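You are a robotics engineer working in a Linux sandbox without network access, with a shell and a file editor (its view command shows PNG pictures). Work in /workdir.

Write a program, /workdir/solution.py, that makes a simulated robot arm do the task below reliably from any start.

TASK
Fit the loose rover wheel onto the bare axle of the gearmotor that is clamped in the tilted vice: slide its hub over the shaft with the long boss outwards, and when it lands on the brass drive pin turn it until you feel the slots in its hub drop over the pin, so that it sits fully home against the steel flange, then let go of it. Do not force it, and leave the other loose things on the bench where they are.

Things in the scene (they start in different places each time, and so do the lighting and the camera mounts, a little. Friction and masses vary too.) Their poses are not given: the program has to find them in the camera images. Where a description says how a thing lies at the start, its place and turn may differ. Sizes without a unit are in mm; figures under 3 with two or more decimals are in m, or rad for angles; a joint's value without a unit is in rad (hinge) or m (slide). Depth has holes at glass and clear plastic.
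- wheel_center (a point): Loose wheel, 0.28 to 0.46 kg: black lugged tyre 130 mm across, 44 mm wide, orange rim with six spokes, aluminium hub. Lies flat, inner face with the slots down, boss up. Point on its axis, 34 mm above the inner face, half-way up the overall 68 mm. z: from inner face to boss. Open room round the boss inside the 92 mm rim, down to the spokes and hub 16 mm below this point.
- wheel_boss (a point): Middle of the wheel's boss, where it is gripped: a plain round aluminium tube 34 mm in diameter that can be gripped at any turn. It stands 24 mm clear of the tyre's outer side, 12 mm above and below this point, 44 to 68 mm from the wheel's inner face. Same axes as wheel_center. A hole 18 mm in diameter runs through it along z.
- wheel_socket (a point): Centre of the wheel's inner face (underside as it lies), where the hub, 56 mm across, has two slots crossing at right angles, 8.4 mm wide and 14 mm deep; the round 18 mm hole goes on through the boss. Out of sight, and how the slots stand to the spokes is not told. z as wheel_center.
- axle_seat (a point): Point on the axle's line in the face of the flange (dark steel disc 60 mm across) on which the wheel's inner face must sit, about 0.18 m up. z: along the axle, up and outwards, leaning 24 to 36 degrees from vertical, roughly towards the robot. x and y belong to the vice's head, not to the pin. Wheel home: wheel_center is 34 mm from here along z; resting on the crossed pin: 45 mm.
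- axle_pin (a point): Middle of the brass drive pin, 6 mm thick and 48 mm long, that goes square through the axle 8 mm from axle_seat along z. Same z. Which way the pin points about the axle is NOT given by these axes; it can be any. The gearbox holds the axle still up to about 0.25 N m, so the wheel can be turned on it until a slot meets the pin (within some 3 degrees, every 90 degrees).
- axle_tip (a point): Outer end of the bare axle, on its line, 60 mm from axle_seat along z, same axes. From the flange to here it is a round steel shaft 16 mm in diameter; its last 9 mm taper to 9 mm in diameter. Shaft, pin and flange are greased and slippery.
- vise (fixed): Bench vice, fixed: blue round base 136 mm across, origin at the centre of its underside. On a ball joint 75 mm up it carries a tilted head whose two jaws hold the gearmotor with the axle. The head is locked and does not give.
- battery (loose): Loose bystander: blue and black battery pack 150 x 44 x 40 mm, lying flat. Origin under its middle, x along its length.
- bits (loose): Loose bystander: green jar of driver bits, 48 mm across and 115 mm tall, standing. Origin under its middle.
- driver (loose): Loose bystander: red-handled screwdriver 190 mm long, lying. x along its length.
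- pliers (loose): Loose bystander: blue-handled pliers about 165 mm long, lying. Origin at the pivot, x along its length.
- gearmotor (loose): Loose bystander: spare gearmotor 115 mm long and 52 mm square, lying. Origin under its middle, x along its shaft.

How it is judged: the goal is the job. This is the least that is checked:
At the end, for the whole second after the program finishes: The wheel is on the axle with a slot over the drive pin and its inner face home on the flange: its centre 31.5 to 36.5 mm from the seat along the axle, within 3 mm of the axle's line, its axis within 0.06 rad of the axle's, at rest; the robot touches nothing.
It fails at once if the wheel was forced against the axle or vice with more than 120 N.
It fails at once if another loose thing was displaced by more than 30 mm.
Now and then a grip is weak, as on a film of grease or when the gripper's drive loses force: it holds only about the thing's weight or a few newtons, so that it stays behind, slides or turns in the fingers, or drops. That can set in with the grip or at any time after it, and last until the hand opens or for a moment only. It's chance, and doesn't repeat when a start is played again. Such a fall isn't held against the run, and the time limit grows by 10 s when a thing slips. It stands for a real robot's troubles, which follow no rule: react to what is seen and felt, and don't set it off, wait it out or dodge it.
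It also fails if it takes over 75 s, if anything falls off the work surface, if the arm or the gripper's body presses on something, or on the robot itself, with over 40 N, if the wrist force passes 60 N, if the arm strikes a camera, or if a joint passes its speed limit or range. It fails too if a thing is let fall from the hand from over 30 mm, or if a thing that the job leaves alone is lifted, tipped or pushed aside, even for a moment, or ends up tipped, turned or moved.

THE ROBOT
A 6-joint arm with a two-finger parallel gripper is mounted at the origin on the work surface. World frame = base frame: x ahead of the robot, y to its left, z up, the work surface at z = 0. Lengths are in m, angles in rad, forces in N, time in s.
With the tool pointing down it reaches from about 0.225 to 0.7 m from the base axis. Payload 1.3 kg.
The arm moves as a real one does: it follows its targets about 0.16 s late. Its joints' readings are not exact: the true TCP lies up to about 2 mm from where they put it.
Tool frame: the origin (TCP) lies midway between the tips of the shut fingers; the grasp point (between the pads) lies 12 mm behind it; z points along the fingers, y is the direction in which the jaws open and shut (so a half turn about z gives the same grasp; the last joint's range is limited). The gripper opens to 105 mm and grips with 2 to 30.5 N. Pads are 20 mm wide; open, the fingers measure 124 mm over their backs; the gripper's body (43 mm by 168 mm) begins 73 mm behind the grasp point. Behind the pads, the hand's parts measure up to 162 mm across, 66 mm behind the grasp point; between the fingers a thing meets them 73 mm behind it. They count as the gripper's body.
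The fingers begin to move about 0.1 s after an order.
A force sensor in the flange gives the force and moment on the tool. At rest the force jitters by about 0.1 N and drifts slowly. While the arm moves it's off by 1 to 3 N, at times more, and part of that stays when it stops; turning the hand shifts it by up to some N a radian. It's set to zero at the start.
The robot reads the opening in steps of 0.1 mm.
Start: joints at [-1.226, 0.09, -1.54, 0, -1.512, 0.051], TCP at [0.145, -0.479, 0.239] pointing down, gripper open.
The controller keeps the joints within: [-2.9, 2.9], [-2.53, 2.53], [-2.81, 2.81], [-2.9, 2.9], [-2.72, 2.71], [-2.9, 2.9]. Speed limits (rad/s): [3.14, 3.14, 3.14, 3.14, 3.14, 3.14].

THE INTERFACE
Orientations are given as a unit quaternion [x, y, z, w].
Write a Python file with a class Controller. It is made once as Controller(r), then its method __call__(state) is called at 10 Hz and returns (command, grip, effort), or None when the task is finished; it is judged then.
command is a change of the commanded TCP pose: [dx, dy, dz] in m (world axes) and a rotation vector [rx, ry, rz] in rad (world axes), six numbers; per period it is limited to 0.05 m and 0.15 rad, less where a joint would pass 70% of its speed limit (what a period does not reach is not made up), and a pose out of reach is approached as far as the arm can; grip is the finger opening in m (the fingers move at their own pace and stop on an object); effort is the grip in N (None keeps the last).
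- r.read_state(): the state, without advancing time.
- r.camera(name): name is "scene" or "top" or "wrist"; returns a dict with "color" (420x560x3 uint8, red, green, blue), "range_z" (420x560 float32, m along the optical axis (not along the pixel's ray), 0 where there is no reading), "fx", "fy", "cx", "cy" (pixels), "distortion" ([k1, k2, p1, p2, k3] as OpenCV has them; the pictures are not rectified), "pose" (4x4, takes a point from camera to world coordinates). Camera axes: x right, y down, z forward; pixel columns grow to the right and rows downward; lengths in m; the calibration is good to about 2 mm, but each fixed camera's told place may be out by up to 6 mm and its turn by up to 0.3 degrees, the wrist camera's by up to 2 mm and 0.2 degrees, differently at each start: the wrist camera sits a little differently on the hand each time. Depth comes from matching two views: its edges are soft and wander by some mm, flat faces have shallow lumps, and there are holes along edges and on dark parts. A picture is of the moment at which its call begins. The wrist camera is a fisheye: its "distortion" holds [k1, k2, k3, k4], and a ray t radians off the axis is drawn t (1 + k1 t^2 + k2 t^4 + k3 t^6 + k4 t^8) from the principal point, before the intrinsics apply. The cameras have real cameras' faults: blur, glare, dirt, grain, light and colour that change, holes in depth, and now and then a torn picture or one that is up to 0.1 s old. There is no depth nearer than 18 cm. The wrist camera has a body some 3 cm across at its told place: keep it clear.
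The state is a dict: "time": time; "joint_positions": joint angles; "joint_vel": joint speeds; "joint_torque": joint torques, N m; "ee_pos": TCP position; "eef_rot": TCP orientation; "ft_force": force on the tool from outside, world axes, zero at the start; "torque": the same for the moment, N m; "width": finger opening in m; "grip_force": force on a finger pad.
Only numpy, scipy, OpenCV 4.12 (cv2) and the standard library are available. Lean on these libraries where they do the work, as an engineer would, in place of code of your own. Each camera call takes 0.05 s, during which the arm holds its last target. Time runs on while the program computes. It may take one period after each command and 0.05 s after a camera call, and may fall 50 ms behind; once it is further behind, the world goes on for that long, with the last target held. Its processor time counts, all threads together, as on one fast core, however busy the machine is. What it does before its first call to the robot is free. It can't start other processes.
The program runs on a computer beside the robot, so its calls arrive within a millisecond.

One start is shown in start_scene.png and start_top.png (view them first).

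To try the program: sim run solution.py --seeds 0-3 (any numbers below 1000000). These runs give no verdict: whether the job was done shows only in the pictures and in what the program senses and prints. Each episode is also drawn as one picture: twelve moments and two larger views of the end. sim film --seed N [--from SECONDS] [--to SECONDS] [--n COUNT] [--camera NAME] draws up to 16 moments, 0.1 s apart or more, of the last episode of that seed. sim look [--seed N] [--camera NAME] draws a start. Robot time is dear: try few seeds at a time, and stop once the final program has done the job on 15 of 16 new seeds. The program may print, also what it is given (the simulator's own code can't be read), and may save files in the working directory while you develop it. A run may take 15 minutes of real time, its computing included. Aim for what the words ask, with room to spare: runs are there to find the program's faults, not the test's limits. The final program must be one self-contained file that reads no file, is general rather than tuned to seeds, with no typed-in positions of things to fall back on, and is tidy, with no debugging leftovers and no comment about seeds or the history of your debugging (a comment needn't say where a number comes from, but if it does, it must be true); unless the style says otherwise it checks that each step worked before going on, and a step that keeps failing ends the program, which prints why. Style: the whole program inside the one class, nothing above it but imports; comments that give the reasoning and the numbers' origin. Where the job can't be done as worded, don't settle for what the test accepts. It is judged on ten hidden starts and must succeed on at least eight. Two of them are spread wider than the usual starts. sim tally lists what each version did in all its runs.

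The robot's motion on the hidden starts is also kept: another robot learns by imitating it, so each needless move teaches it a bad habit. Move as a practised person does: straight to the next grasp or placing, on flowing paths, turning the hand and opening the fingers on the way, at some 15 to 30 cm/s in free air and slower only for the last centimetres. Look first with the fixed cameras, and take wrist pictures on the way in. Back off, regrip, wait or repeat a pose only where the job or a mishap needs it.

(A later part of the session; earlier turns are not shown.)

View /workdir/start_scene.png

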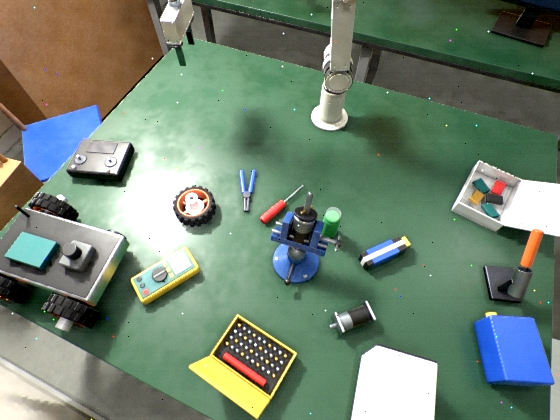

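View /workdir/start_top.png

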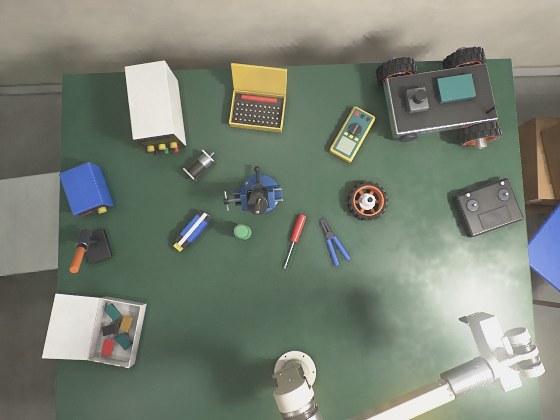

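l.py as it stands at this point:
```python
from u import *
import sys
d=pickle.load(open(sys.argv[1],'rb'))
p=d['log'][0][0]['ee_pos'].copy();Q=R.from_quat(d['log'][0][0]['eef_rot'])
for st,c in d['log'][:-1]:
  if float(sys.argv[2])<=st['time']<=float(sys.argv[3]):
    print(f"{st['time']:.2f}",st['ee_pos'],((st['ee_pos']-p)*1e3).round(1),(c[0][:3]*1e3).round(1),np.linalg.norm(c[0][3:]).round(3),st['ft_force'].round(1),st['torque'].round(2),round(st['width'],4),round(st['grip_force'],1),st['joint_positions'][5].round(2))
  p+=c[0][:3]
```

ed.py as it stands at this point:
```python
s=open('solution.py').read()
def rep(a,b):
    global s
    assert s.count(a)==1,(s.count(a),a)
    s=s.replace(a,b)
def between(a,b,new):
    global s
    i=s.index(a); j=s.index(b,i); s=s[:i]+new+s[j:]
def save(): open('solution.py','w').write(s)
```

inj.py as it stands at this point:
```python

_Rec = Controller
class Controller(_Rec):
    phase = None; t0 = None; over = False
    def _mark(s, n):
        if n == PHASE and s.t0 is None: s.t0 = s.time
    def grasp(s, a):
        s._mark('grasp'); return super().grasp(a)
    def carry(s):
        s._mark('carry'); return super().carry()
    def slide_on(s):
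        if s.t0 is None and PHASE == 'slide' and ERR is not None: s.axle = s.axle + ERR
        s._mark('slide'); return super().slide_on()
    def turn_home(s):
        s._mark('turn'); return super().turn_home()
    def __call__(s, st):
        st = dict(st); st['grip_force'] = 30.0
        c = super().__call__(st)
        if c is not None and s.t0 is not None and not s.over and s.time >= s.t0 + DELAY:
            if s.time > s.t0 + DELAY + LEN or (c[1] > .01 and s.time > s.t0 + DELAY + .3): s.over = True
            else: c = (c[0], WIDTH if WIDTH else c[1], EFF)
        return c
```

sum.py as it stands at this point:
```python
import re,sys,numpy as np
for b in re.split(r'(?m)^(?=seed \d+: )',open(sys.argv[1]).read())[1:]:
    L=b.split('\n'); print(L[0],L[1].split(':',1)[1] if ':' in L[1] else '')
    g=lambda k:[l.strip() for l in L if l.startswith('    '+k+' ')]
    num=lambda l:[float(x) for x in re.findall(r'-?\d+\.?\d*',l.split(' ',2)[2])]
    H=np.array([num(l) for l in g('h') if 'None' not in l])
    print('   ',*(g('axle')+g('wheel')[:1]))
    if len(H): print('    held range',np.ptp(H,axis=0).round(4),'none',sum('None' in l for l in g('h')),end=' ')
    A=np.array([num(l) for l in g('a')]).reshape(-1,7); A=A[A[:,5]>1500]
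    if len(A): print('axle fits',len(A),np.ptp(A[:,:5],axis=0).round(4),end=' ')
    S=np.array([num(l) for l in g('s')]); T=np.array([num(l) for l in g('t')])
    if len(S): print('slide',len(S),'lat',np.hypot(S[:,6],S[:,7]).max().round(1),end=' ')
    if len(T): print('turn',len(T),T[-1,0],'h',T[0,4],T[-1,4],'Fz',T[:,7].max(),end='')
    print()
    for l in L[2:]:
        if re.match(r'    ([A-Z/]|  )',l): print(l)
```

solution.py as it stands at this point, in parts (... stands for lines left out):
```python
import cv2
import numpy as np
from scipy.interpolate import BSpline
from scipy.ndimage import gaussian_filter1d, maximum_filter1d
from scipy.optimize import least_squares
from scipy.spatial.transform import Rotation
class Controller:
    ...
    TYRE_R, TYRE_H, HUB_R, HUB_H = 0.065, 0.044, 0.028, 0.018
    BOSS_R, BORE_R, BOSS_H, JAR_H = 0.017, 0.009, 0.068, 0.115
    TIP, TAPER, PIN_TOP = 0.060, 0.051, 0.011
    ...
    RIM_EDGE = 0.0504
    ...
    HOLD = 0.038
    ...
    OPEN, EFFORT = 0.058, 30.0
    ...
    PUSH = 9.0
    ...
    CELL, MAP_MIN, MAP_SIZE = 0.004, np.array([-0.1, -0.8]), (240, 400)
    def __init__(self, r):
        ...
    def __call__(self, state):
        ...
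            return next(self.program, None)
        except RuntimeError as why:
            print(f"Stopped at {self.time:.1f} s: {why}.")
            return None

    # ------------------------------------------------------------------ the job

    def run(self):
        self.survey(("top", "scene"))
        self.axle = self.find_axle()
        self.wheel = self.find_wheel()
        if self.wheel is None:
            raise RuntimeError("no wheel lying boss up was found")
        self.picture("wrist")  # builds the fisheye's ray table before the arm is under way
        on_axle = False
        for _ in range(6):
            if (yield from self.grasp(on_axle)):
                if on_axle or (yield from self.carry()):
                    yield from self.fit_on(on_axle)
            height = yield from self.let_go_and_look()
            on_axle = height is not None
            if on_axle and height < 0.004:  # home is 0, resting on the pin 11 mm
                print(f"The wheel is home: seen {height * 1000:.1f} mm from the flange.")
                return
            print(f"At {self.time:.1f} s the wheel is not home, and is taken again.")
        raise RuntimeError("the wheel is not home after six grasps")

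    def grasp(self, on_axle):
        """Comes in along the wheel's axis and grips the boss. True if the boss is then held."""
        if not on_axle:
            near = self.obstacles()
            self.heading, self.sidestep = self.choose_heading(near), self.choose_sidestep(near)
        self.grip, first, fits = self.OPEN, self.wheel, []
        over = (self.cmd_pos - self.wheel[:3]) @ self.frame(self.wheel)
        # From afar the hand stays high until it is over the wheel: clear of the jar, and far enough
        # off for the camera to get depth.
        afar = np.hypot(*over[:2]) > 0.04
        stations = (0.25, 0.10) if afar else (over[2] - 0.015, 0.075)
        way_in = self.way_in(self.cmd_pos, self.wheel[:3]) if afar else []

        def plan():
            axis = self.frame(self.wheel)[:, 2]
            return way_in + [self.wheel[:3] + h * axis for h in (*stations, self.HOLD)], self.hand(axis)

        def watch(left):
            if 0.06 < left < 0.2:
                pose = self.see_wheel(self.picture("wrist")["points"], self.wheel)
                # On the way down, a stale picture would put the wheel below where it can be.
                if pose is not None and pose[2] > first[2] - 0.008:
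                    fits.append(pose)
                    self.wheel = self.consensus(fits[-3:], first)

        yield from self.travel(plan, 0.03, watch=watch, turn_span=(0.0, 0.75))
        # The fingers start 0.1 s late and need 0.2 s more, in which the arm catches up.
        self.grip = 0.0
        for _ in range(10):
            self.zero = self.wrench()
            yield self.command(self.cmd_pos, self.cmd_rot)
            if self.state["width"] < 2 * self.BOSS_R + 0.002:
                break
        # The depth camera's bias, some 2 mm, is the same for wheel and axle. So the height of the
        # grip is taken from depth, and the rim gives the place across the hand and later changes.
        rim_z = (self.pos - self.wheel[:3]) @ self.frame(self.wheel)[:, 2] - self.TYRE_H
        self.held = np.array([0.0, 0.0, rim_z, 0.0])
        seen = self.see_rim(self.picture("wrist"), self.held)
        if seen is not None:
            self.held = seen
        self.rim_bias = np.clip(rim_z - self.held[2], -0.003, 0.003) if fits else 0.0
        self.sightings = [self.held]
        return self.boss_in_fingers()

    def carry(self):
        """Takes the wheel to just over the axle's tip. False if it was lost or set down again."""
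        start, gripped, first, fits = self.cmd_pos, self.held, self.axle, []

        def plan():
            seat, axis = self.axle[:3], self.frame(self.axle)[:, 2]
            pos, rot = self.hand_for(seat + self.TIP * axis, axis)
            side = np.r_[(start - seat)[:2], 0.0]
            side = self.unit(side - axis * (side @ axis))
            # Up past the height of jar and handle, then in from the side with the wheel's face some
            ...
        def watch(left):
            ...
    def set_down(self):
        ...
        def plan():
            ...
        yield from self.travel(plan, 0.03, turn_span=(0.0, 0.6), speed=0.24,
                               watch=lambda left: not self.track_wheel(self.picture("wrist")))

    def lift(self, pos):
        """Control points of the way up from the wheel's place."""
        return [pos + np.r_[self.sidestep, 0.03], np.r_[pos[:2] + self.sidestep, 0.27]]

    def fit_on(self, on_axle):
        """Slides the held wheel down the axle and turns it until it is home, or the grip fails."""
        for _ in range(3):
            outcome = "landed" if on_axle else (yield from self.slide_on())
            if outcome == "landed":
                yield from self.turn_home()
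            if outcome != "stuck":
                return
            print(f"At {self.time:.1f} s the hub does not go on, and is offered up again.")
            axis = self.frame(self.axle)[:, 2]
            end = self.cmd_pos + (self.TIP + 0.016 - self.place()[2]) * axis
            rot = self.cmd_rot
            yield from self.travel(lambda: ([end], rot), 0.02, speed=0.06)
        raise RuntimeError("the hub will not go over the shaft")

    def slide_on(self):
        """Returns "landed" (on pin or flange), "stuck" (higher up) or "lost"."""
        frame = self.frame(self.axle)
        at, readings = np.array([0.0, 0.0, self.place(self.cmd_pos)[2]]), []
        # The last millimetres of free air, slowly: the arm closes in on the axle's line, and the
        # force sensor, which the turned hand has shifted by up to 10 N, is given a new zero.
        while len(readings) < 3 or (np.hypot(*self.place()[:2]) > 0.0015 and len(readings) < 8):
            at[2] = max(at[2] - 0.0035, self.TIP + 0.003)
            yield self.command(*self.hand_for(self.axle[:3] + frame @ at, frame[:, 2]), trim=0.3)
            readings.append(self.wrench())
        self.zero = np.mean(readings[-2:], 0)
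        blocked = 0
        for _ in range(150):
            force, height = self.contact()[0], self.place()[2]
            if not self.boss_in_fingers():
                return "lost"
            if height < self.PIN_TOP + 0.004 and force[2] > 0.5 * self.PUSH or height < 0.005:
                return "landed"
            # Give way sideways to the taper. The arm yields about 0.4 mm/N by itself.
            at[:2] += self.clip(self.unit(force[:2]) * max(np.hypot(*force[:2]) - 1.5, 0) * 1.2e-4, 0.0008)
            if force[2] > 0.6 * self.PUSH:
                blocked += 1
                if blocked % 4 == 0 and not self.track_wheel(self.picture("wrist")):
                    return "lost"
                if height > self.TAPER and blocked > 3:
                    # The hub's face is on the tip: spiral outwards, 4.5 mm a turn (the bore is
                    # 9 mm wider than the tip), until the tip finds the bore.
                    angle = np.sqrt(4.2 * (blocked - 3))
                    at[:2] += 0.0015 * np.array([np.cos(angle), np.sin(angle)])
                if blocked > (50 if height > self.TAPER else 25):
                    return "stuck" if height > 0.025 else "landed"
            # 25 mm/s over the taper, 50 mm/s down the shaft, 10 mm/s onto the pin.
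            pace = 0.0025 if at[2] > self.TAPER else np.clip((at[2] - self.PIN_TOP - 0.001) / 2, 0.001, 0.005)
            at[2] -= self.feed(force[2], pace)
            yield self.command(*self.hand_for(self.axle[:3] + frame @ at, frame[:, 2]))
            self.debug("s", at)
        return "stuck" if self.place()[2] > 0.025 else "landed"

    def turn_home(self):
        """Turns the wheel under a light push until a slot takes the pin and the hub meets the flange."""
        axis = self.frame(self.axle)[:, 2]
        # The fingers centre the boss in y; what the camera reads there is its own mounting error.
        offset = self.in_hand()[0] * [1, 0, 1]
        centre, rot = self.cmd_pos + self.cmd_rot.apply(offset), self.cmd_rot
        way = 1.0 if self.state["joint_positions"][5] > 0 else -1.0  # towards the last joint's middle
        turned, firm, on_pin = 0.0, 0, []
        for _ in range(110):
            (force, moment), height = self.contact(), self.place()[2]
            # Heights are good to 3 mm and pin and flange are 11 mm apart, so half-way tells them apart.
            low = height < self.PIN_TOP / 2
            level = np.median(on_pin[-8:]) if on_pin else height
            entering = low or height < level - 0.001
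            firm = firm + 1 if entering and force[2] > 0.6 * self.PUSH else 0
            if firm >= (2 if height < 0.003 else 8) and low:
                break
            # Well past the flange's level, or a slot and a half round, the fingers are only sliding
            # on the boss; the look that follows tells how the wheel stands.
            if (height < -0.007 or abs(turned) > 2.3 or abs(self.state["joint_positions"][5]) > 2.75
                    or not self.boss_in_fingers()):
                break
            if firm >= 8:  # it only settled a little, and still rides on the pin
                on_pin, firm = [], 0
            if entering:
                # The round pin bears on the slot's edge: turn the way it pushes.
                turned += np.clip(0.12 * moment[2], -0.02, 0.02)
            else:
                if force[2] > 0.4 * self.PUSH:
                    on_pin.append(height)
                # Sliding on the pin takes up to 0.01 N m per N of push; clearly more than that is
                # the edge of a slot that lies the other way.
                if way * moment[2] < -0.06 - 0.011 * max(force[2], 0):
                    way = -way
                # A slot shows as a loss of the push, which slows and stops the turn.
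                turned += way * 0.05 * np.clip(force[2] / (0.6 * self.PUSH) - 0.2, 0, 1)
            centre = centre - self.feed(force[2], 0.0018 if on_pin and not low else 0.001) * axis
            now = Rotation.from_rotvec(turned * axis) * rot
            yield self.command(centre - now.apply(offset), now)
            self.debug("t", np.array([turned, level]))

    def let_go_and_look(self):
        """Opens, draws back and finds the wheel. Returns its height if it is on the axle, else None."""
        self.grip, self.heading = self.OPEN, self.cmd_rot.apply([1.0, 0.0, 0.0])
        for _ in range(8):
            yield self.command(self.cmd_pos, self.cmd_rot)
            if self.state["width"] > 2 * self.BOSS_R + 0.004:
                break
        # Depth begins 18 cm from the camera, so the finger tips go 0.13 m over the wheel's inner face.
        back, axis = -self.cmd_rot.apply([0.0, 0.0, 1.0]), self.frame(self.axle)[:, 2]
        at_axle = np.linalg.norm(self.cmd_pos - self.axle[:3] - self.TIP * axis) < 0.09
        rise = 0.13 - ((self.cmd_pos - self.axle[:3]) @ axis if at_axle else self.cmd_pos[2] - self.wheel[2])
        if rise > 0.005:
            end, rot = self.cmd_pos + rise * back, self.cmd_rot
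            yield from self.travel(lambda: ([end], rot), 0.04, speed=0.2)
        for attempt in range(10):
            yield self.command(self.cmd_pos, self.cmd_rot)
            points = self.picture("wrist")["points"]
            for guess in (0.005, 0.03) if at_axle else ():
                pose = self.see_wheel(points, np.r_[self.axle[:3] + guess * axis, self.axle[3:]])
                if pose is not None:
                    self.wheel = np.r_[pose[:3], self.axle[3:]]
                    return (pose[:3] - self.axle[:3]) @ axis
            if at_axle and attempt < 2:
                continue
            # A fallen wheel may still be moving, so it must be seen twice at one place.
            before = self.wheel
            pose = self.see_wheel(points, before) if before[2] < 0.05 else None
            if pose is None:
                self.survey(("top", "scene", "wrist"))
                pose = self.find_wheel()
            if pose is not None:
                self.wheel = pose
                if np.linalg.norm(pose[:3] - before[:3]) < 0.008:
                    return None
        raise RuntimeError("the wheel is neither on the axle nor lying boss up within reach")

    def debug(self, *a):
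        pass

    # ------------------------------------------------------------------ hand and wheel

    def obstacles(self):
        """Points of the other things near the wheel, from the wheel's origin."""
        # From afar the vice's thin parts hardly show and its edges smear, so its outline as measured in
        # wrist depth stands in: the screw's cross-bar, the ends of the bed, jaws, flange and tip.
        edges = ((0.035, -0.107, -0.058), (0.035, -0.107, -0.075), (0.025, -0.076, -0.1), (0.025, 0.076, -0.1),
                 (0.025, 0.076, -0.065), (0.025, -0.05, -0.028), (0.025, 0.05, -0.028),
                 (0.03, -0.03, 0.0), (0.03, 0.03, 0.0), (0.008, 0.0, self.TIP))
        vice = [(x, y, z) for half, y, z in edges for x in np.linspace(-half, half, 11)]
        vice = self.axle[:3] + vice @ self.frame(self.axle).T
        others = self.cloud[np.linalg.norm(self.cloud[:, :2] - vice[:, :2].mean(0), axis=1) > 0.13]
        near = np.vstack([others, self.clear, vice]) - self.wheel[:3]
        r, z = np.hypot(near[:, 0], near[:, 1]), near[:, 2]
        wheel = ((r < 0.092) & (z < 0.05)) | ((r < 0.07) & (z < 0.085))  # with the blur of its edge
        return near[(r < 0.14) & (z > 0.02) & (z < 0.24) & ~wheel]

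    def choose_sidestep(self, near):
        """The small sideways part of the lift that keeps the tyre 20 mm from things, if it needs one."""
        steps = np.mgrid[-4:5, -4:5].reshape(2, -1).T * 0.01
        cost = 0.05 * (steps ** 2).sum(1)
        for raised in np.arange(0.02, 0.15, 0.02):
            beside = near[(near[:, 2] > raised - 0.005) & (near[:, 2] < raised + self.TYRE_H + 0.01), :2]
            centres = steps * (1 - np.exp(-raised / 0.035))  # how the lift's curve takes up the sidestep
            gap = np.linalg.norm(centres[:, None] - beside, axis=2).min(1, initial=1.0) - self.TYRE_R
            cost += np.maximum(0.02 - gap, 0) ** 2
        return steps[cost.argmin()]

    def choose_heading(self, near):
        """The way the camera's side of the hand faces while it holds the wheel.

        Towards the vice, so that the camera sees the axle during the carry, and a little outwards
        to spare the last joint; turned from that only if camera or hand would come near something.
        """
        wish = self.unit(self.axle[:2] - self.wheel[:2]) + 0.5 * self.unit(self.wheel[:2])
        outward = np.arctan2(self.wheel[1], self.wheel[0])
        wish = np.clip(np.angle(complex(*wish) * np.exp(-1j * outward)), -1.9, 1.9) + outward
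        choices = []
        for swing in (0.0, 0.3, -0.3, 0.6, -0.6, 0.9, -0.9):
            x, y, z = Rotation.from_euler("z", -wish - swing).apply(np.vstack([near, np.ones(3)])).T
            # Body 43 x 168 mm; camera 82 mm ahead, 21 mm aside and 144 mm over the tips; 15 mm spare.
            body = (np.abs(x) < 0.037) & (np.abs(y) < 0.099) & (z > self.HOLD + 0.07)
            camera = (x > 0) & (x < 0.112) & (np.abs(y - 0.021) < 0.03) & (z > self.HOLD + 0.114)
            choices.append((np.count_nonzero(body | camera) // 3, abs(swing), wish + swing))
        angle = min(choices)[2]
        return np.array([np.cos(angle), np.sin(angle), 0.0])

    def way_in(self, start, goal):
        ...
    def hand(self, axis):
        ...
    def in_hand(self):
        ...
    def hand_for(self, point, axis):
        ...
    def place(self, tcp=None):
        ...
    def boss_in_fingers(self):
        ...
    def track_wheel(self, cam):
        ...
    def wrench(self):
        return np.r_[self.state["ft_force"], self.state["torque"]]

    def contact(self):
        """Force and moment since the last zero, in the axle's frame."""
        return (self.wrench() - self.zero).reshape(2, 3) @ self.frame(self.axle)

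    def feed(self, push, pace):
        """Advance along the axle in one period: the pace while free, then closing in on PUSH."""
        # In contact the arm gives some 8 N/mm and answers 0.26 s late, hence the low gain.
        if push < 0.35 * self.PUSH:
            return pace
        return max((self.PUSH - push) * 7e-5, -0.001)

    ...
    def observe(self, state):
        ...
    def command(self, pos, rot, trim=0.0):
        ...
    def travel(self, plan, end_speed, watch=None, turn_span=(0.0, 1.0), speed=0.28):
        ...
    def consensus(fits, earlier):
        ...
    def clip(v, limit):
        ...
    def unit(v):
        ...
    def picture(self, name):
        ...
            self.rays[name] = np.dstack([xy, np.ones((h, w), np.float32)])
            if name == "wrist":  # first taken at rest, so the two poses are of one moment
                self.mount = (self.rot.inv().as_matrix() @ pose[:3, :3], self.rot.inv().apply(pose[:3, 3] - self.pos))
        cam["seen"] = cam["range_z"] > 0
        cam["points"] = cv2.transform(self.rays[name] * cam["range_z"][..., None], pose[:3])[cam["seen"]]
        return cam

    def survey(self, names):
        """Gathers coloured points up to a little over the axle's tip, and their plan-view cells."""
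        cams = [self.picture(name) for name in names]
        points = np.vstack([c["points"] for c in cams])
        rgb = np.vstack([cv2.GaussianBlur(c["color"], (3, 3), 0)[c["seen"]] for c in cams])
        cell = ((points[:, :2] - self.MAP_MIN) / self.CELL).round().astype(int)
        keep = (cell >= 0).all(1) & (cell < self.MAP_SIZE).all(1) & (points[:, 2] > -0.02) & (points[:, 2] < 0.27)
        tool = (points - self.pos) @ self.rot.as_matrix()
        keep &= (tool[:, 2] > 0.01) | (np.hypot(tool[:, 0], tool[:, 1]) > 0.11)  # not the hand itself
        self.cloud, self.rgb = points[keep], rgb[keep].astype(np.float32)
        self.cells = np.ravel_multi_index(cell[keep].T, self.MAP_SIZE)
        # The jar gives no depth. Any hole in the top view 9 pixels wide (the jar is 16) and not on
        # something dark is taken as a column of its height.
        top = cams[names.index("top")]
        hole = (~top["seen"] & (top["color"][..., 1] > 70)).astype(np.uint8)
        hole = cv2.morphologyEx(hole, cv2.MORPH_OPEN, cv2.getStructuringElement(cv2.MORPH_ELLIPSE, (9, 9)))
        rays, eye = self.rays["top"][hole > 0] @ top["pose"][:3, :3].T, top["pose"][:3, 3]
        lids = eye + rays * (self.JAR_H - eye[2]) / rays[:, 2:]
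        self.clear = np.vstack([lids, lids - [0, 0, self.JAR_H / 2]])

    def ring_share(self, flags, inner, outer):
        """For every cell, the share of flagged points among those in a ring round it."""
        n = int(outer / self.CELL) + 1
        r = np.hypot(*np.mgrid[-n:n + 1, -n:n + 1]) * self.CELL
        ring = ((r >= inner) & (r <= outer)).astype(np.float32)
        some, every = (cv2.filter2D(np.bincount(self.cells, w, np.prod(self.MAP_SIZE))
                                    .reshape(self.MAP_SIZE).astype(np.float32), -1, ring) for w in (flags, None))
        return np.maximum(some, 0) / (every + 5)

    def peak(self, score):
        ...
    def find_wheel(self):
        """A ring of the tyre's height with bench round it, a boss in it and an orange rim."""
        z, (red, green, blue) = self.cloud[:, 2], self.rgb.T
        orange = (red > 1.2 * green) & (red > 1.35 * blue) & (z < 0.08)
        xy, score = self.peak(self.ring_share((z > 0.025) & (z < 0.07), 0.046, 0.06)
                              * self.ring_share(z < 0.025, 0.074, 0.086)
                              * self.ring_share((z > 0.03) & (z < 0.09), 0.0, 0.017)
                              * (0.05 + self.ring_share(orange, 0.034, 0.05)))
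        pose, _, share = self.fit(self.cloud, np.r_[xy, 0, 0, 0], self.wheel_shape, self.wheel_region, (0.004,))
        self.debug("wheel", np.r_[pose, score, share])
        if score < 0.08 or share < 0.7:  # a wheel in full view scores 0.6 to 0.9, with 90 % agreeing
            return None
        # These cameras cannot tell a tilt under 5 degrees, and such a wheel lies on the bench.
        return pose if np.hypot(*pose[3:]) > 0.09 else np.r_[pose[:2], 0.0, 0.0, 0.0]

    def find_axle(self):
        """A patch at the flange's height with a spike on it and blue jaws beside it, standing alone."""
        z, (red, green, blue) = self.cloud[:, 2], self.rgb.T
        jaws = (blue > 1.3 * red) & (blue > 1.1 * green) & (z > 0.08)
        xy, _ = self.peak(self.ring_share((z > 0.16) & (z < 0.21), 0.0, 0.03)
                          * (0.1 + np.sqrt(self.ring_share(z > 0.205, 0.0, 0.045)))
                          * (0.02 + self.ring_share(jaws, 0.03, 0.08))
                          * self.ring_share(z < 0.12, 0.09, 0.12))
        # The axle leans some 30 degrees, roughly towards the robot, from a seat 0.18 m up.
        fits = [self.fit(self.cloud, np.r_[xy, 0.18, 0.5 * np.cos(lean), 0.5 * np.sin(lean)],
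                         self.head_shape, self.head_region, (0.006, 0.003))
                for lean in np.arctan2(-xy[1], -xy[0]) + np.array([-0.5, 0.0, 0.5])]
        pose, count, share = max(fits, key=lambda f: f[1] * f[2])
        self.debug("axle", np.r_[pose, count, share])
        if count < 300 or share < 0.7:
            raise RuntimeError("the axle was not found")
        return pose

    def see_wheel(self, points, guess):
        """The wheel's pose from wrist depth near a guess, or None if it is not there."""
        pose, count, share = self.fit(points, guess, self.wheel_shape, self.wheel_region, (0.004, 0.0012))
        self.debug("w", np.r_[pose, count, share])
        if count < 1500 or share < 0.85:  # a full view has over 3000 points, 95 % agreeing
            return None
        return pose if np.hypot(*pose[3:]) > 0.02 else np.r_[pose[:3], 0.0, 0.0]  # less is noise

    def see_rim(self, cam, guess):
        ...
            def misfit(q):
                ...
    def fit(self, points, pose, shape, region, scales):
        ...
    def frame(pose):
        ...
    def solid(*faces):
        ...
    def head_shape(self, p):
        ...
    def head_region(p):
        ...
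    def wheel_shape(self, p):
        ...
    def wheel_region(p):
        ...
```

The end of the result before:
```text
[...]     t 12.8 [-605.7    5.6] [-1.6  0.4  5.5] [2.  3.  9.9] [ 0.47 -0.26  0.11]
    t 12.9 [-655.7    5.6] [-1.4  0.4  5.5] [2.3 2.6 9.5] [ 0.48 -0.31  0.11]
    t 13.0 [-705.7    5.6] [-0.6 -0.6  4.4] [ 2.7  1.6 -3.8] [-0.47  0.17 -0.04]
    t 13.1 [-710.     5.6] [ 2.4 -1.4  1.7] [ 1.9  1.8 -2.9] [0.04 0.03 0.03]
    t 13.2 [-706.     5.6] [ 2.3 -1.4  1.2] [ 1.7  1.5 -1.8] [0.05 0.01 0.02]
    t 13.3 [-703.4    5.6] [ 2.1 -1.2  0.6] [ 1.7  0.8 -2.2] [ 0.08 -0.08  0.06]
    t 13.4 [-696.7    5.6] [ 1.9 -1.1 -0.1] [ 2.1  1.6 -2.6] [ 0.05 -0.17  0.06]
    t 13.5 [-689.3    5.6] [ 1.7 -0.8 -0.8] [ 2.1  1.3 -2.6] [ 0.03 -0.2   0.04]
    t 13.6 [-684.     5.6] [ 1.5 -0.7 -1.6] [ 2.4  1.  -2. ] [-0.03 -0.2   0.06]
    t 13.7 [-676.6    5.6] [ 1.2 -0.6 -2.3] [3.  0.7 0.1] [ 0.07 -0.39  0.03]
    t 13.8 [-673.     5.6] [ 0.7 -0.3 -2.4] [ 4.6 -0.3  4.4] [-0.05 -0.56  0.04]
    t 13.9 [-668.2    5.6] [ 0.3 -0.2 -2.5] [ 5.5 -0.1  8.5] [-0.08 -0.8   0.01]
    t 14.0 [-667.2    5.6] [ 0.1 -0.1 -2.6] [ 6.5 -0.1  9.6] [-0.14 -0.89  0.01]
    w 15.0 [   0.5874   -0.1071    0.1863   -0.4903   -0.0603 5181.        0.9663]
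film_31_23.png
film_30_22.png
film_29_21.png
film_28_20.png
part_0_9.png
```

```bash
cd /workdir; sim film --seed 22 --from 7.1 --to 12.0 --n 16 --camera wrist; sim film --seed 21 --from 9.8 --to 15.5 --n 12 --camera wrist;  python3 l.py d/r60_62*.pkl 9.9 11.6
```

```text
picture: /workdir/pics/part_1_22.png
picture: /workdir/pics/part_2_21.png
10.03 [0.452  0.2973 0.1135] [-0.   0.2 39.3] [ -0.4  -0.4 -15.3] 0.004 [-0.7  0.6 -0.2] [-0.01 -0.03  0.01] 0.0581 30.0 0.19
10.13 [0.4531 0.2978 0.0931] [ 1.5  1.1 34.2] [ -0.5  -0.4 -12.8] 0.002 [-1.3 -1.5  0.5] [ 0.01 -0.03  0.01] 0.0581 30.0 0.16
10.23 [0.4524 0.2971 0.0738] [ 1.2  0.9 27.7] [-0.2 -0.2 -8.4] 0.0 [-0.6  0.2  0.8] [-0.03 -0.   -0.03] 0.0581 30.0 0.15
10.33 [0.452  0.2967 0.0587] [ 1.   0.7 21.1] [-0.1 -0.1 -4.5] 0.0 [-0.9  0.2  0.7] [ 0.01 -0.02 -0.01] 0.0581 30.0 0.15
10.43 [0.4516 0.2962 0.0468] [ 0.6  0.2 13.7] [-0.   0.  -0.6] 0.001 [-0.4  0.7 -0.1] [-0.01 -0.   -0.01] 0.0581 30.0 0.15
10.53 [0.4512 0.2956 0.0392] [ 0.3 -0.3  6.8] [0. 0. 0.] 0.0 [-0.4  0.   0.2] [-0.01  0.02 -0.02] 0.0581 30.0 0.15
10.63 [0.4512 0.2955 0.0358] [ 0.3 -0.5  3.4] [0. 0. 0.] 0.0 [-0.6  0.6  0.5] [-0.01 -0.   -0.02] 0.0581 30.0 0.15
10.73 [0.4514 0.2955 0.0348] [ 0.4 -0.4  2.3] [0. 0. 0.] 0.0 [-0.7  0.8  1. ] [-0.02  0.02 -0.03] 0.0439 30.0 0.15
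10.83 [0.4513 0.2958 0.0346] [ 0.4 -0.1  2.2] [8.1 8.1 8.1] 0.001 [-1.4  0.3  2.2] [ 0.03  0.02 -0.01] 0.0332 30.0 0.15
10.98 [0.4514 0.2958 0.0346] [-7.6 -8.2 -6. ] [13.4 13.4 19.8] 0.001 [-2.9  0.8  3.5] [-0.01  0.18  0.03] 0.0332 30.0 0.15
11.13 [0.4569 0.2992 0.0386] [-15.5 -18.2 -21.8] [11.6 12.3 32.7] 0.003 [-1.3 -1.9 -1.5] [-0.26 -0.03  0.02] 0.0336 30.0 0.15
11.28 [0.4703 0.3119 0.0577] [-13.6 -17.7 -35.3] [0. 0. 0.] 0.0 [-0.1 -0.2 -1.8] [ 0.01 -0.   -0.01] 0.0079 30.0 0.15
11.43 [0.4824 0.3242 0.0846] [-1.5 -5.4 -8.4] [0. 0. 0.] 0.0 [-1.4  0.9  0.2] [ 0.02 -0.06 -0.01] 0.0005 30.0 0.16
11.53 [0.4842 0.3267 0.0909] [ 0.2 -3.  -2.1] [0. 0. 0.] 0.0 [-0.8  1.7 -0.3] [-0.02 -0.03 -0.03] 0.0145 30.0 0.16
```

View /workdir/pics/part_1_22.png

View /workdir/pics/part_2_21.png

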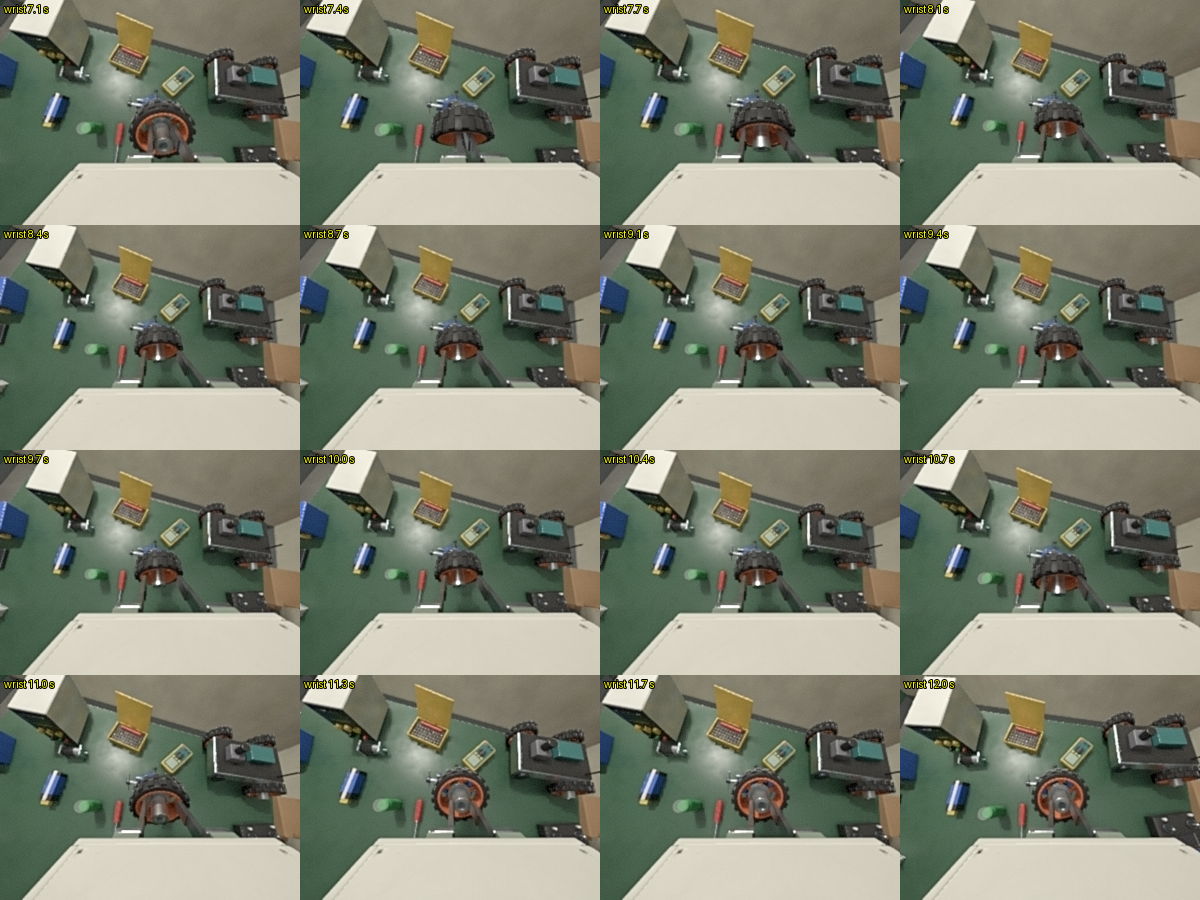

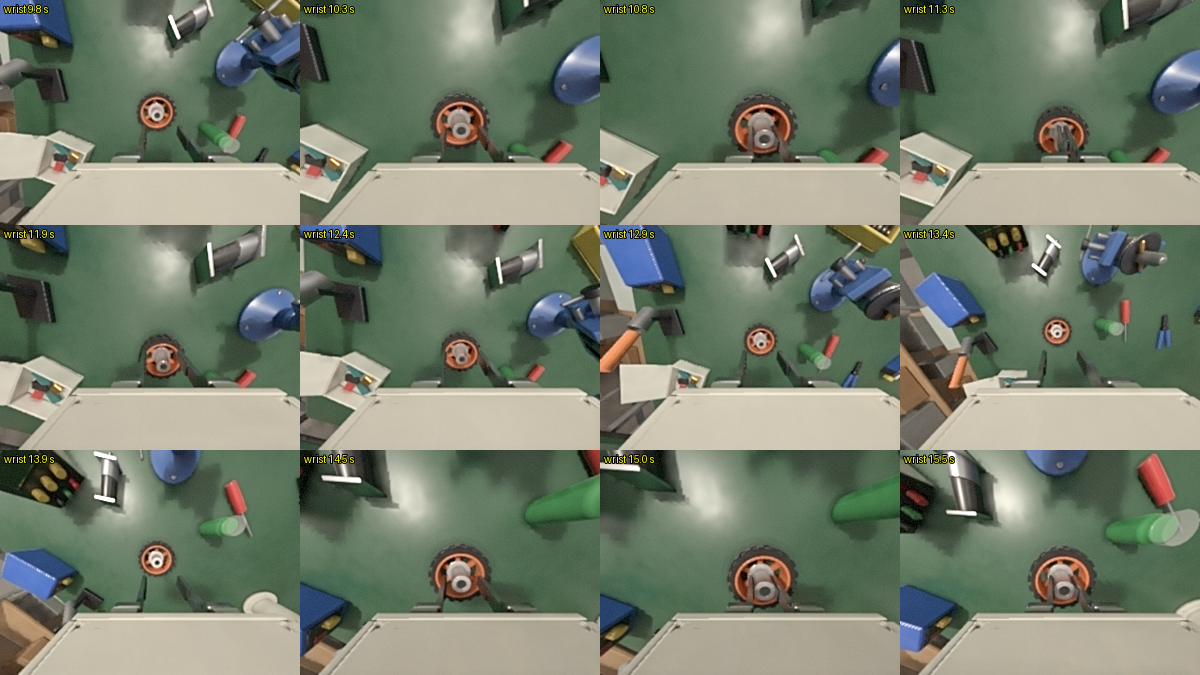

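```bash
cd /workdir; python3 - <<'E'
from ed import *
between("    def run(self):","        self.grip, first, fits",'''    def run(self):
        top = self.survey(("top", "scene"))
        self.axle, self.wheel = self.find_axle(), self.find_wheel()
        if self.wheel is None:
            raise RuntimeError("no wheel lying boss up was found")
        self.things = self.find_things(top)
        self.picture("wrist")  # builds the fisheye's ray table before the arm is under way
        where = "bench"
        for _ in range(6):
            if where == "bench":
                self.heading, self.sidestep = self.choose_heading(), self.choose_sidestep()
            if (yield from self.grasp()) and (where != "bench" or (yield from self.carry())):
                yield from self.fit_on(where)
            where = yield from self.let_go_and_look()
            if where == "home":
                print("The wheel is home on the flange.")
                return
            print(f"At {self.time:.1f} s the wheel is on the {where}, not home.")
        raise RuntimeError("the wheel is not home after six grasps")

    def grasp(self):
        """Comes in along the wheel's axis and grips the boss. True if the boss is then held."""
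''')
between("        # From afar the hand stays","        def plan():",'''        # From afar the hand stays high until it is over the wheel: clear of the jar, and far enough
        # off for the camera to get depth.
        afar = np.hypot(*over[:2]) > 0.08 and self.wheel[2] < 0.1
        stations = (0.25, 0.10) if afar else (max(over[2] - 0.015, 0.11), 0.085)
        way_in = self.way_in(self.cmd_pos, self.wheel[:3]) if afar else []

''')
rep("first[2] - 0.008","first[2] - 0.01")
between("    def fit_on(","    def slide_on(",'''    def fit_on(self, where):
        """Slides the held wheel down the axle and turns it until it is home, or the grip fails."""
        outcome = {"bench": None, "tip": "stuck", "pin": "landed"}[where]
        for _ in range(3):
            if outcome == "stuck":
                yield from self.offer_again()
            if outcome != "landed":
                outcome = yield from self.slide_on()
            if outcome == "landed":
                yield from self.turn_home()
            if outcome != "stuck":
                return
            print(f"At {self.time:.1f} s the hub does not go on.")
        raise RuntimeError("the hub will not go over the shaft")

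    def offer_again(self):
        """Draws the wheel off the shaft along its own axis and squares it up over the tip."""
        axis = self.frame(self.axle)[:, 2]
        own = (self.rot * self.in_hand()[1]).apply([0.0, 0.0, -1.0])
        off = self.cmd_pos + (self.TIP + 0.02 - self.place()[2]) * own
        pos, rot = self.hand_for(self.axle[:3] + (self.TIP + 0.014) * axis, axis)
        yield from self.travel(lambda: ([off, off, pos], rot), 0.03, turn_span=(0.5, 1.0), speed=0.08)

''')
rep('''            # Give way sideways to the taper. The arm yields about 0.4 mm/N by itself.
            at[:2] += self.clip(self.unit(force[:2]) * max(np.hypot(*force[:2]) - 1.5, 0) * 1.2e-4, 0.0008)
''','''            at += self.give_way(moment)
''')
rep("force, height = self.contact()[0], self.place()[2]","(force, moment), height = self.contact(), self.place()[2]")
rep('''                # Sliding on the pin takes up to 0.01 N m per N of push; clearly more than that is
                # the edge of a slot that lies the other way.
                if way * moment[2] < -0.06 - 0.011 * max(force[2], 0):''','''                # Sliding on the pin takes up to 0.01 N m per N of push. Clearly more than that, right
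                # at the start, means it landed on a slot's edge and is climbing away from the slot.
                if abs(turned) < 0.25 and force[2] > self.PUSH and way * moment[2] < -0.06 - 0.011 * force[2]:''')
rep('''            centre = centre - self.feed(force[2], 0.0018 if on_pin and not low else 0.001) * axis
''','''            advance = self.feed(force[2], 0.0018 if on_pin and not low else 0.001)
            centre = centre + frame @ (self.give_way(moment) - [0.0, 0.0, advance])
''')
rep('''        axis = self.frame(self.axle)[:, 2]
        # The fingers centre''','''        frame = self.frame(self.axle)
        # The fingers centre''')
rep("Rotation.from_rotvec(turned * axis)","Rotation.from_rotvec(turned * frame[:, 2])")
rep('''    def feed(self''','''    def give_way(self, moment):
        """A sideways step that eases what the shaft presses on the hub, beyond 2 N."""
        # The moment, over the 0.17 m from sensor to hub (from logged contacts), tells the side force
        # with less noise than the force reading, and drifts less as the hand turns.
        side = np.array([-moment[1], moment[0], 0.0]) / 0.17
        return self.clip(1e-4 * (side - self.clip(side, 2.0)), 0.0008)

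    def feed(self''')
rep('''"""Opens, draws back and finds the wheel. Returns its height if it is on the axle, else None."""''','''"""Opens, draws back and finds the wheel: "home", or on the "pin", "tip" or "bench"."""''')
between("            for guess in (0.005, 0.03)","            if at_axle and attempt < 2",'''            where = self.see_on_axle(points) if at_axle else None
            if where:
                return where
''')
rep('''                if np.linalg.norm(pose[:3] - before[:3]) < 0.008:
                    return None''','''                if np.linalg.norm(pose[:3] - before[:3]) < 0.008:
                    return "bench"''')
rep('''    def see_wheel(self''','''    def see_on_axle(self, points):
        """Where on the axle the wheel is, or None if it is not."""
        frame = self.frame(self.axle)
        # Near home, part-way down, or hanging from the tip and drooping by some 35 degrees.
        for height, droop in ((0.005, 0.0), (0.03, 0.0), (0.042, 0.6)):
            lean = frame @ [np.sin(droop), 0.0, np.cos(droop)]
            pose = self.see_wheel(points, np.r_[self.axle[:3] + height * frame[:, 2], lean[:2]])
            if pose is not None:
                height = (pose[:3] - self.axle[:3]) @ frame[:, 2]
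                square = self.frame(pose)[:, 2] @ frame[:, 2] > np.cos(0.1)
                self.wheel = pose
                self.debug("end", np.r_[height, self.frame(pose)[:, 2] @ frame[:, :2]])
                if not square or height > 0.025:
                    return "tip"
                return "home" if height < 0.003 else "pin"
        return None

    def see_wheel(self''')
rep("if count < 1500 or share < 0.85:  # a full view has over 3000 points, 95 % agreeing","# A full view has over 3000 points, 95 % agreeing.\n        if count < 1500 or share < 0.85 or np.hypot(*pose[3:]) > 0.98:")
between("    def obstacles(self):","    def choose_sidestep",'''    def things_near(self):
        """Points of the other things near the wheel, from the wheel's origin."""
        near = self.things - self.wheel[:3]
        return near[np.hypot(near[:, 0], near[:, 1]) < 0.14]

''')
rep("def choose_sidestep(self, near)","def choose_sidestep(self)"); rep("def choose_heading(self, near)","def choose_heading(self)")
rep("        steps = np.mgrid[-4:5, -4:5].reshape(2, -1).T * 0.01\n","        near, steps = self.things_near(), np.mgrid[-4:5, -4:5].reshape(2, -1).T * 0.01\n")
rep("        choices = []\n","        near, choices = self.things_near(), []\n")
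between("    def survey(self","        rgb = np.vstack",'''    def survey(self, names):
        """Gathers coloured points up to a little over the axle's tip, and their plan-view cells.

        Returns the first camera's picture.
        """
        cams = [self.picture(name) for name in names]
        for cam in cams:  # a camera's depth can be out by 1 %: scale it so that the bench is at z = 0
            eye, z = cam["pose"][:3, 3].astype(np.float32), cam["points"][::7, 2]
            cam["points"] = eye + (cam["points"] - eye) * eye[2] / (eye[2] - np.median(z[np.abs(z) < 0.03]))
        points = np.vstack([c["points"] for c in cams])
''')
between("        # The jar gives no depth.","    def ring_share",'''        return cams[0]

''')
rep('''    def see_on_axle(''','''    def find_things(self, top):
        """Points of all that stands on the bench, except the wheel."""
        # From afar the vice's thin parts hardly show and its edges smear, so its outline as measured in
        # wrist depth stands in: the screw's cross-bar, the ends of the bed, jaws, flange and tip.
        edges = ((0.035, -0.107, -0.058), (0.035, -0.107, -0.075), (0.025, -0.076, -0.1), (0.025, 0.076, -0.1),
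                 (0.025, 0.076, -0.065), (0.025, -0.05, -0.028), (0.025, 0.05, -0.028),
                 (0.03, -0.03, 0.0), (0.03, 0.03, 0.0), (0.008, 0.0, self.TIP))
        vice = [(x, y, z) for half, y, z in edges for x in np.linspace(-half, half, 11)]
        vice = self.axle[:3] + vice @ self.frame(self.axle).T
        # The jar gives no depth. Any hole in the top view that is 9 pixels wide (the jar's is 15) and
        # not on something dark is taken as a column of the jar's height.
        hole = (~top["seen"] & (top["color"][..., 1] > 70)).astype(np.uint8)
        hole = cv2.morphologyEx(hole, cv2.MORPH_OPEN, cv2.getStructuringElement(cv2.MORPH_ELLIPSE, (9, 9)))
        rays, eye = self.rays["top"][hole > 0] @ top["pose"][:3, :3].T, top["pose"][:3, 3]
        lids = eye + rays * (self.JAR_H - eye[2]) / rays[:, 2:]
        lids = lids[np.linalg.norm(lids[:, :2] - self.wheel[:2], axis=1) > self.TYRE_R]
        raised = self.cloud[self.cloud[:, 2] > 0.02]
        r = np.linalg.norm(raised[:, :2] - self.wheel[:2], axis=1)
        wheel = ((r < 0.092) & (raised[:, 2] < 0.05)) | ((r < 0.07) & (raised[:, 2] < 0.085))  # with its blur
        others = raised[~wheel & (np.linalg.norm(raised[:, :2] - vice[:, :2].mean(0), axis=1) > 0.13)]
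        return np.vstack([others, vice, lids, lids - [0, 0, self.JAR_H / 2]])

    def see_on_axle(''')
rep("if count < 300 or share < 0.7:","if count < 300 or share < 0.5:  # the vice gives some 1400 points, 90 % agreeing")
rep("if score < 0.08 or share < 0.7:","if score < 0.08 or share < 0.6:")
save()
E
sed -i 's/def grasp(s, a)/def grasp(s)/; s/super().grasp(a)/super().grasp()/' inj.py
sed -i "s/g('axle')+g('wheel')\[:1\]/g('axle')+g('wheel')[:1]+g('end')/" sum.py
. t.sh; rm -f d/r*; t c 22 "'slide',0.5,99,2,0,None"; t a 20 "'carry',0,99,2,0,None"; t e 24 "'turn',0.1,99,2,0,None"; t b 25 "'carry',1.9,99,2,0,None"
```

```text
== c 'slide',0.5,99,2,0,None
seed 22: ran (12.6 s, 0.55 s of it while the program computed)  {'wrist_N': 8.74, 'joint_speed': 0.2}
    axle 0.0 [   0.5854   -0.1042    0.1869   -0.4926   -0.067  1395.        0.9384] wheel 0.0 [ 0.4241 -0.2103 -0.0032  0.0139  0.0072  0.7006  0.9244]
    held range [0.0001 0.     0.0005 0.0088] none 0 axle fits 5 [0.0009 0.001  0.0006 0.0052 0.0079] slide 6 lat 3.2 
    Stopped at 11.0 s: the wheel is neither on the axle nor lying boss up within reach.
    /workdir/d/r58_39_18771.pkl
== a 'carry',0,99,2,0,None
seed 20: ran (17.25 s, 0.15 s of it while the program computed)  {'wrist_N': 30.56, 'joint_speed': 0.26}
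    axle 0.0 [   0.5678    0.0319    0.1884   -0.4936   -0.0133 1352.        0.9275] wheel 0.0 [ 0.3759 -0.2309 -0.0024 -0.0249 -0.0288  0.6996  0.9273] end 15.9 [-0.0004  0.0028  0.0054]
    held range [0.0028 0.0015 0.0315 0.021 ] none 0 axle fits 4 [0.0007 0.0007 0.0003 0.0087 0.0094] slide 18 lat 2.5 turn 32 -1099.5 h 10.4 -0.4 Fz 15.8
    At 3.5 s the wheel is slipping.
    At 5.1 s the wheel is on the bench, not home.
    The wheel is home on the flange.
    /workdir/d/r56_53_18828.pkl
== e 'turn',0.1,99,2,0,None
seed 24: ran (20.0 s, 0.15 s of it while the program computed)  {'wrist_N': 15.28, 'joint_speed': 0.35}
    axle 0.0 [   0.5153    0.0981    0.1869   -0.4954   -0.0133 1422.        0.9494] wheel 0.0 [ 0.4493  0.409  -0.0035 -0.0174  0.0341  0.8037  0.9514] end 14.3 [0.0101 0.0007 0.0067] end 18.6 [-0.0007 -0.0029 -0.0015]
    held range [0.0004 0.0002 0.0005 0.0197] none 0 axle fits 5 [0.0002 0.0007 0.0002 0.0071 0.0098] slide 18 lat 2.6 turn 50 455.5 h 10.4 -0.9 Fz 14.4
    At 14.3 s the wheel is on the pin, not home.
    The wheel is home on the flange.
    /workdir/d/r51_59_18878.pkl
== b 'carry',1.9,99,2,0,None
seed 25: stopped at 10.69 s: the arm or the gripper's body pressed on something with over 40 N (gripper body/arm wrist3 on axle_c2) (10.69 s, 0.38 s of it while the program computed)  {'wrist_N': 51.01, 'joint_speed': 0.61}
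    axle 0.0 [   0.5509    0.0303    0.1907   -0.4577    0.0414 1400.        0.9343] wheel 0.0 [ 0.5583  0.4334 -0.0033 -0.0071 -0.0064  0.818   0.9588]
    held range [0.007  0.0075 0.0304 0.6753] none 1 axle fits 5 [0.0009 0.0007 0.0002 0.0075 0.0049] 
    At 7.9 s the wheel is slipping.
    At 9.0 s the wheel is on the bench, not home.
```

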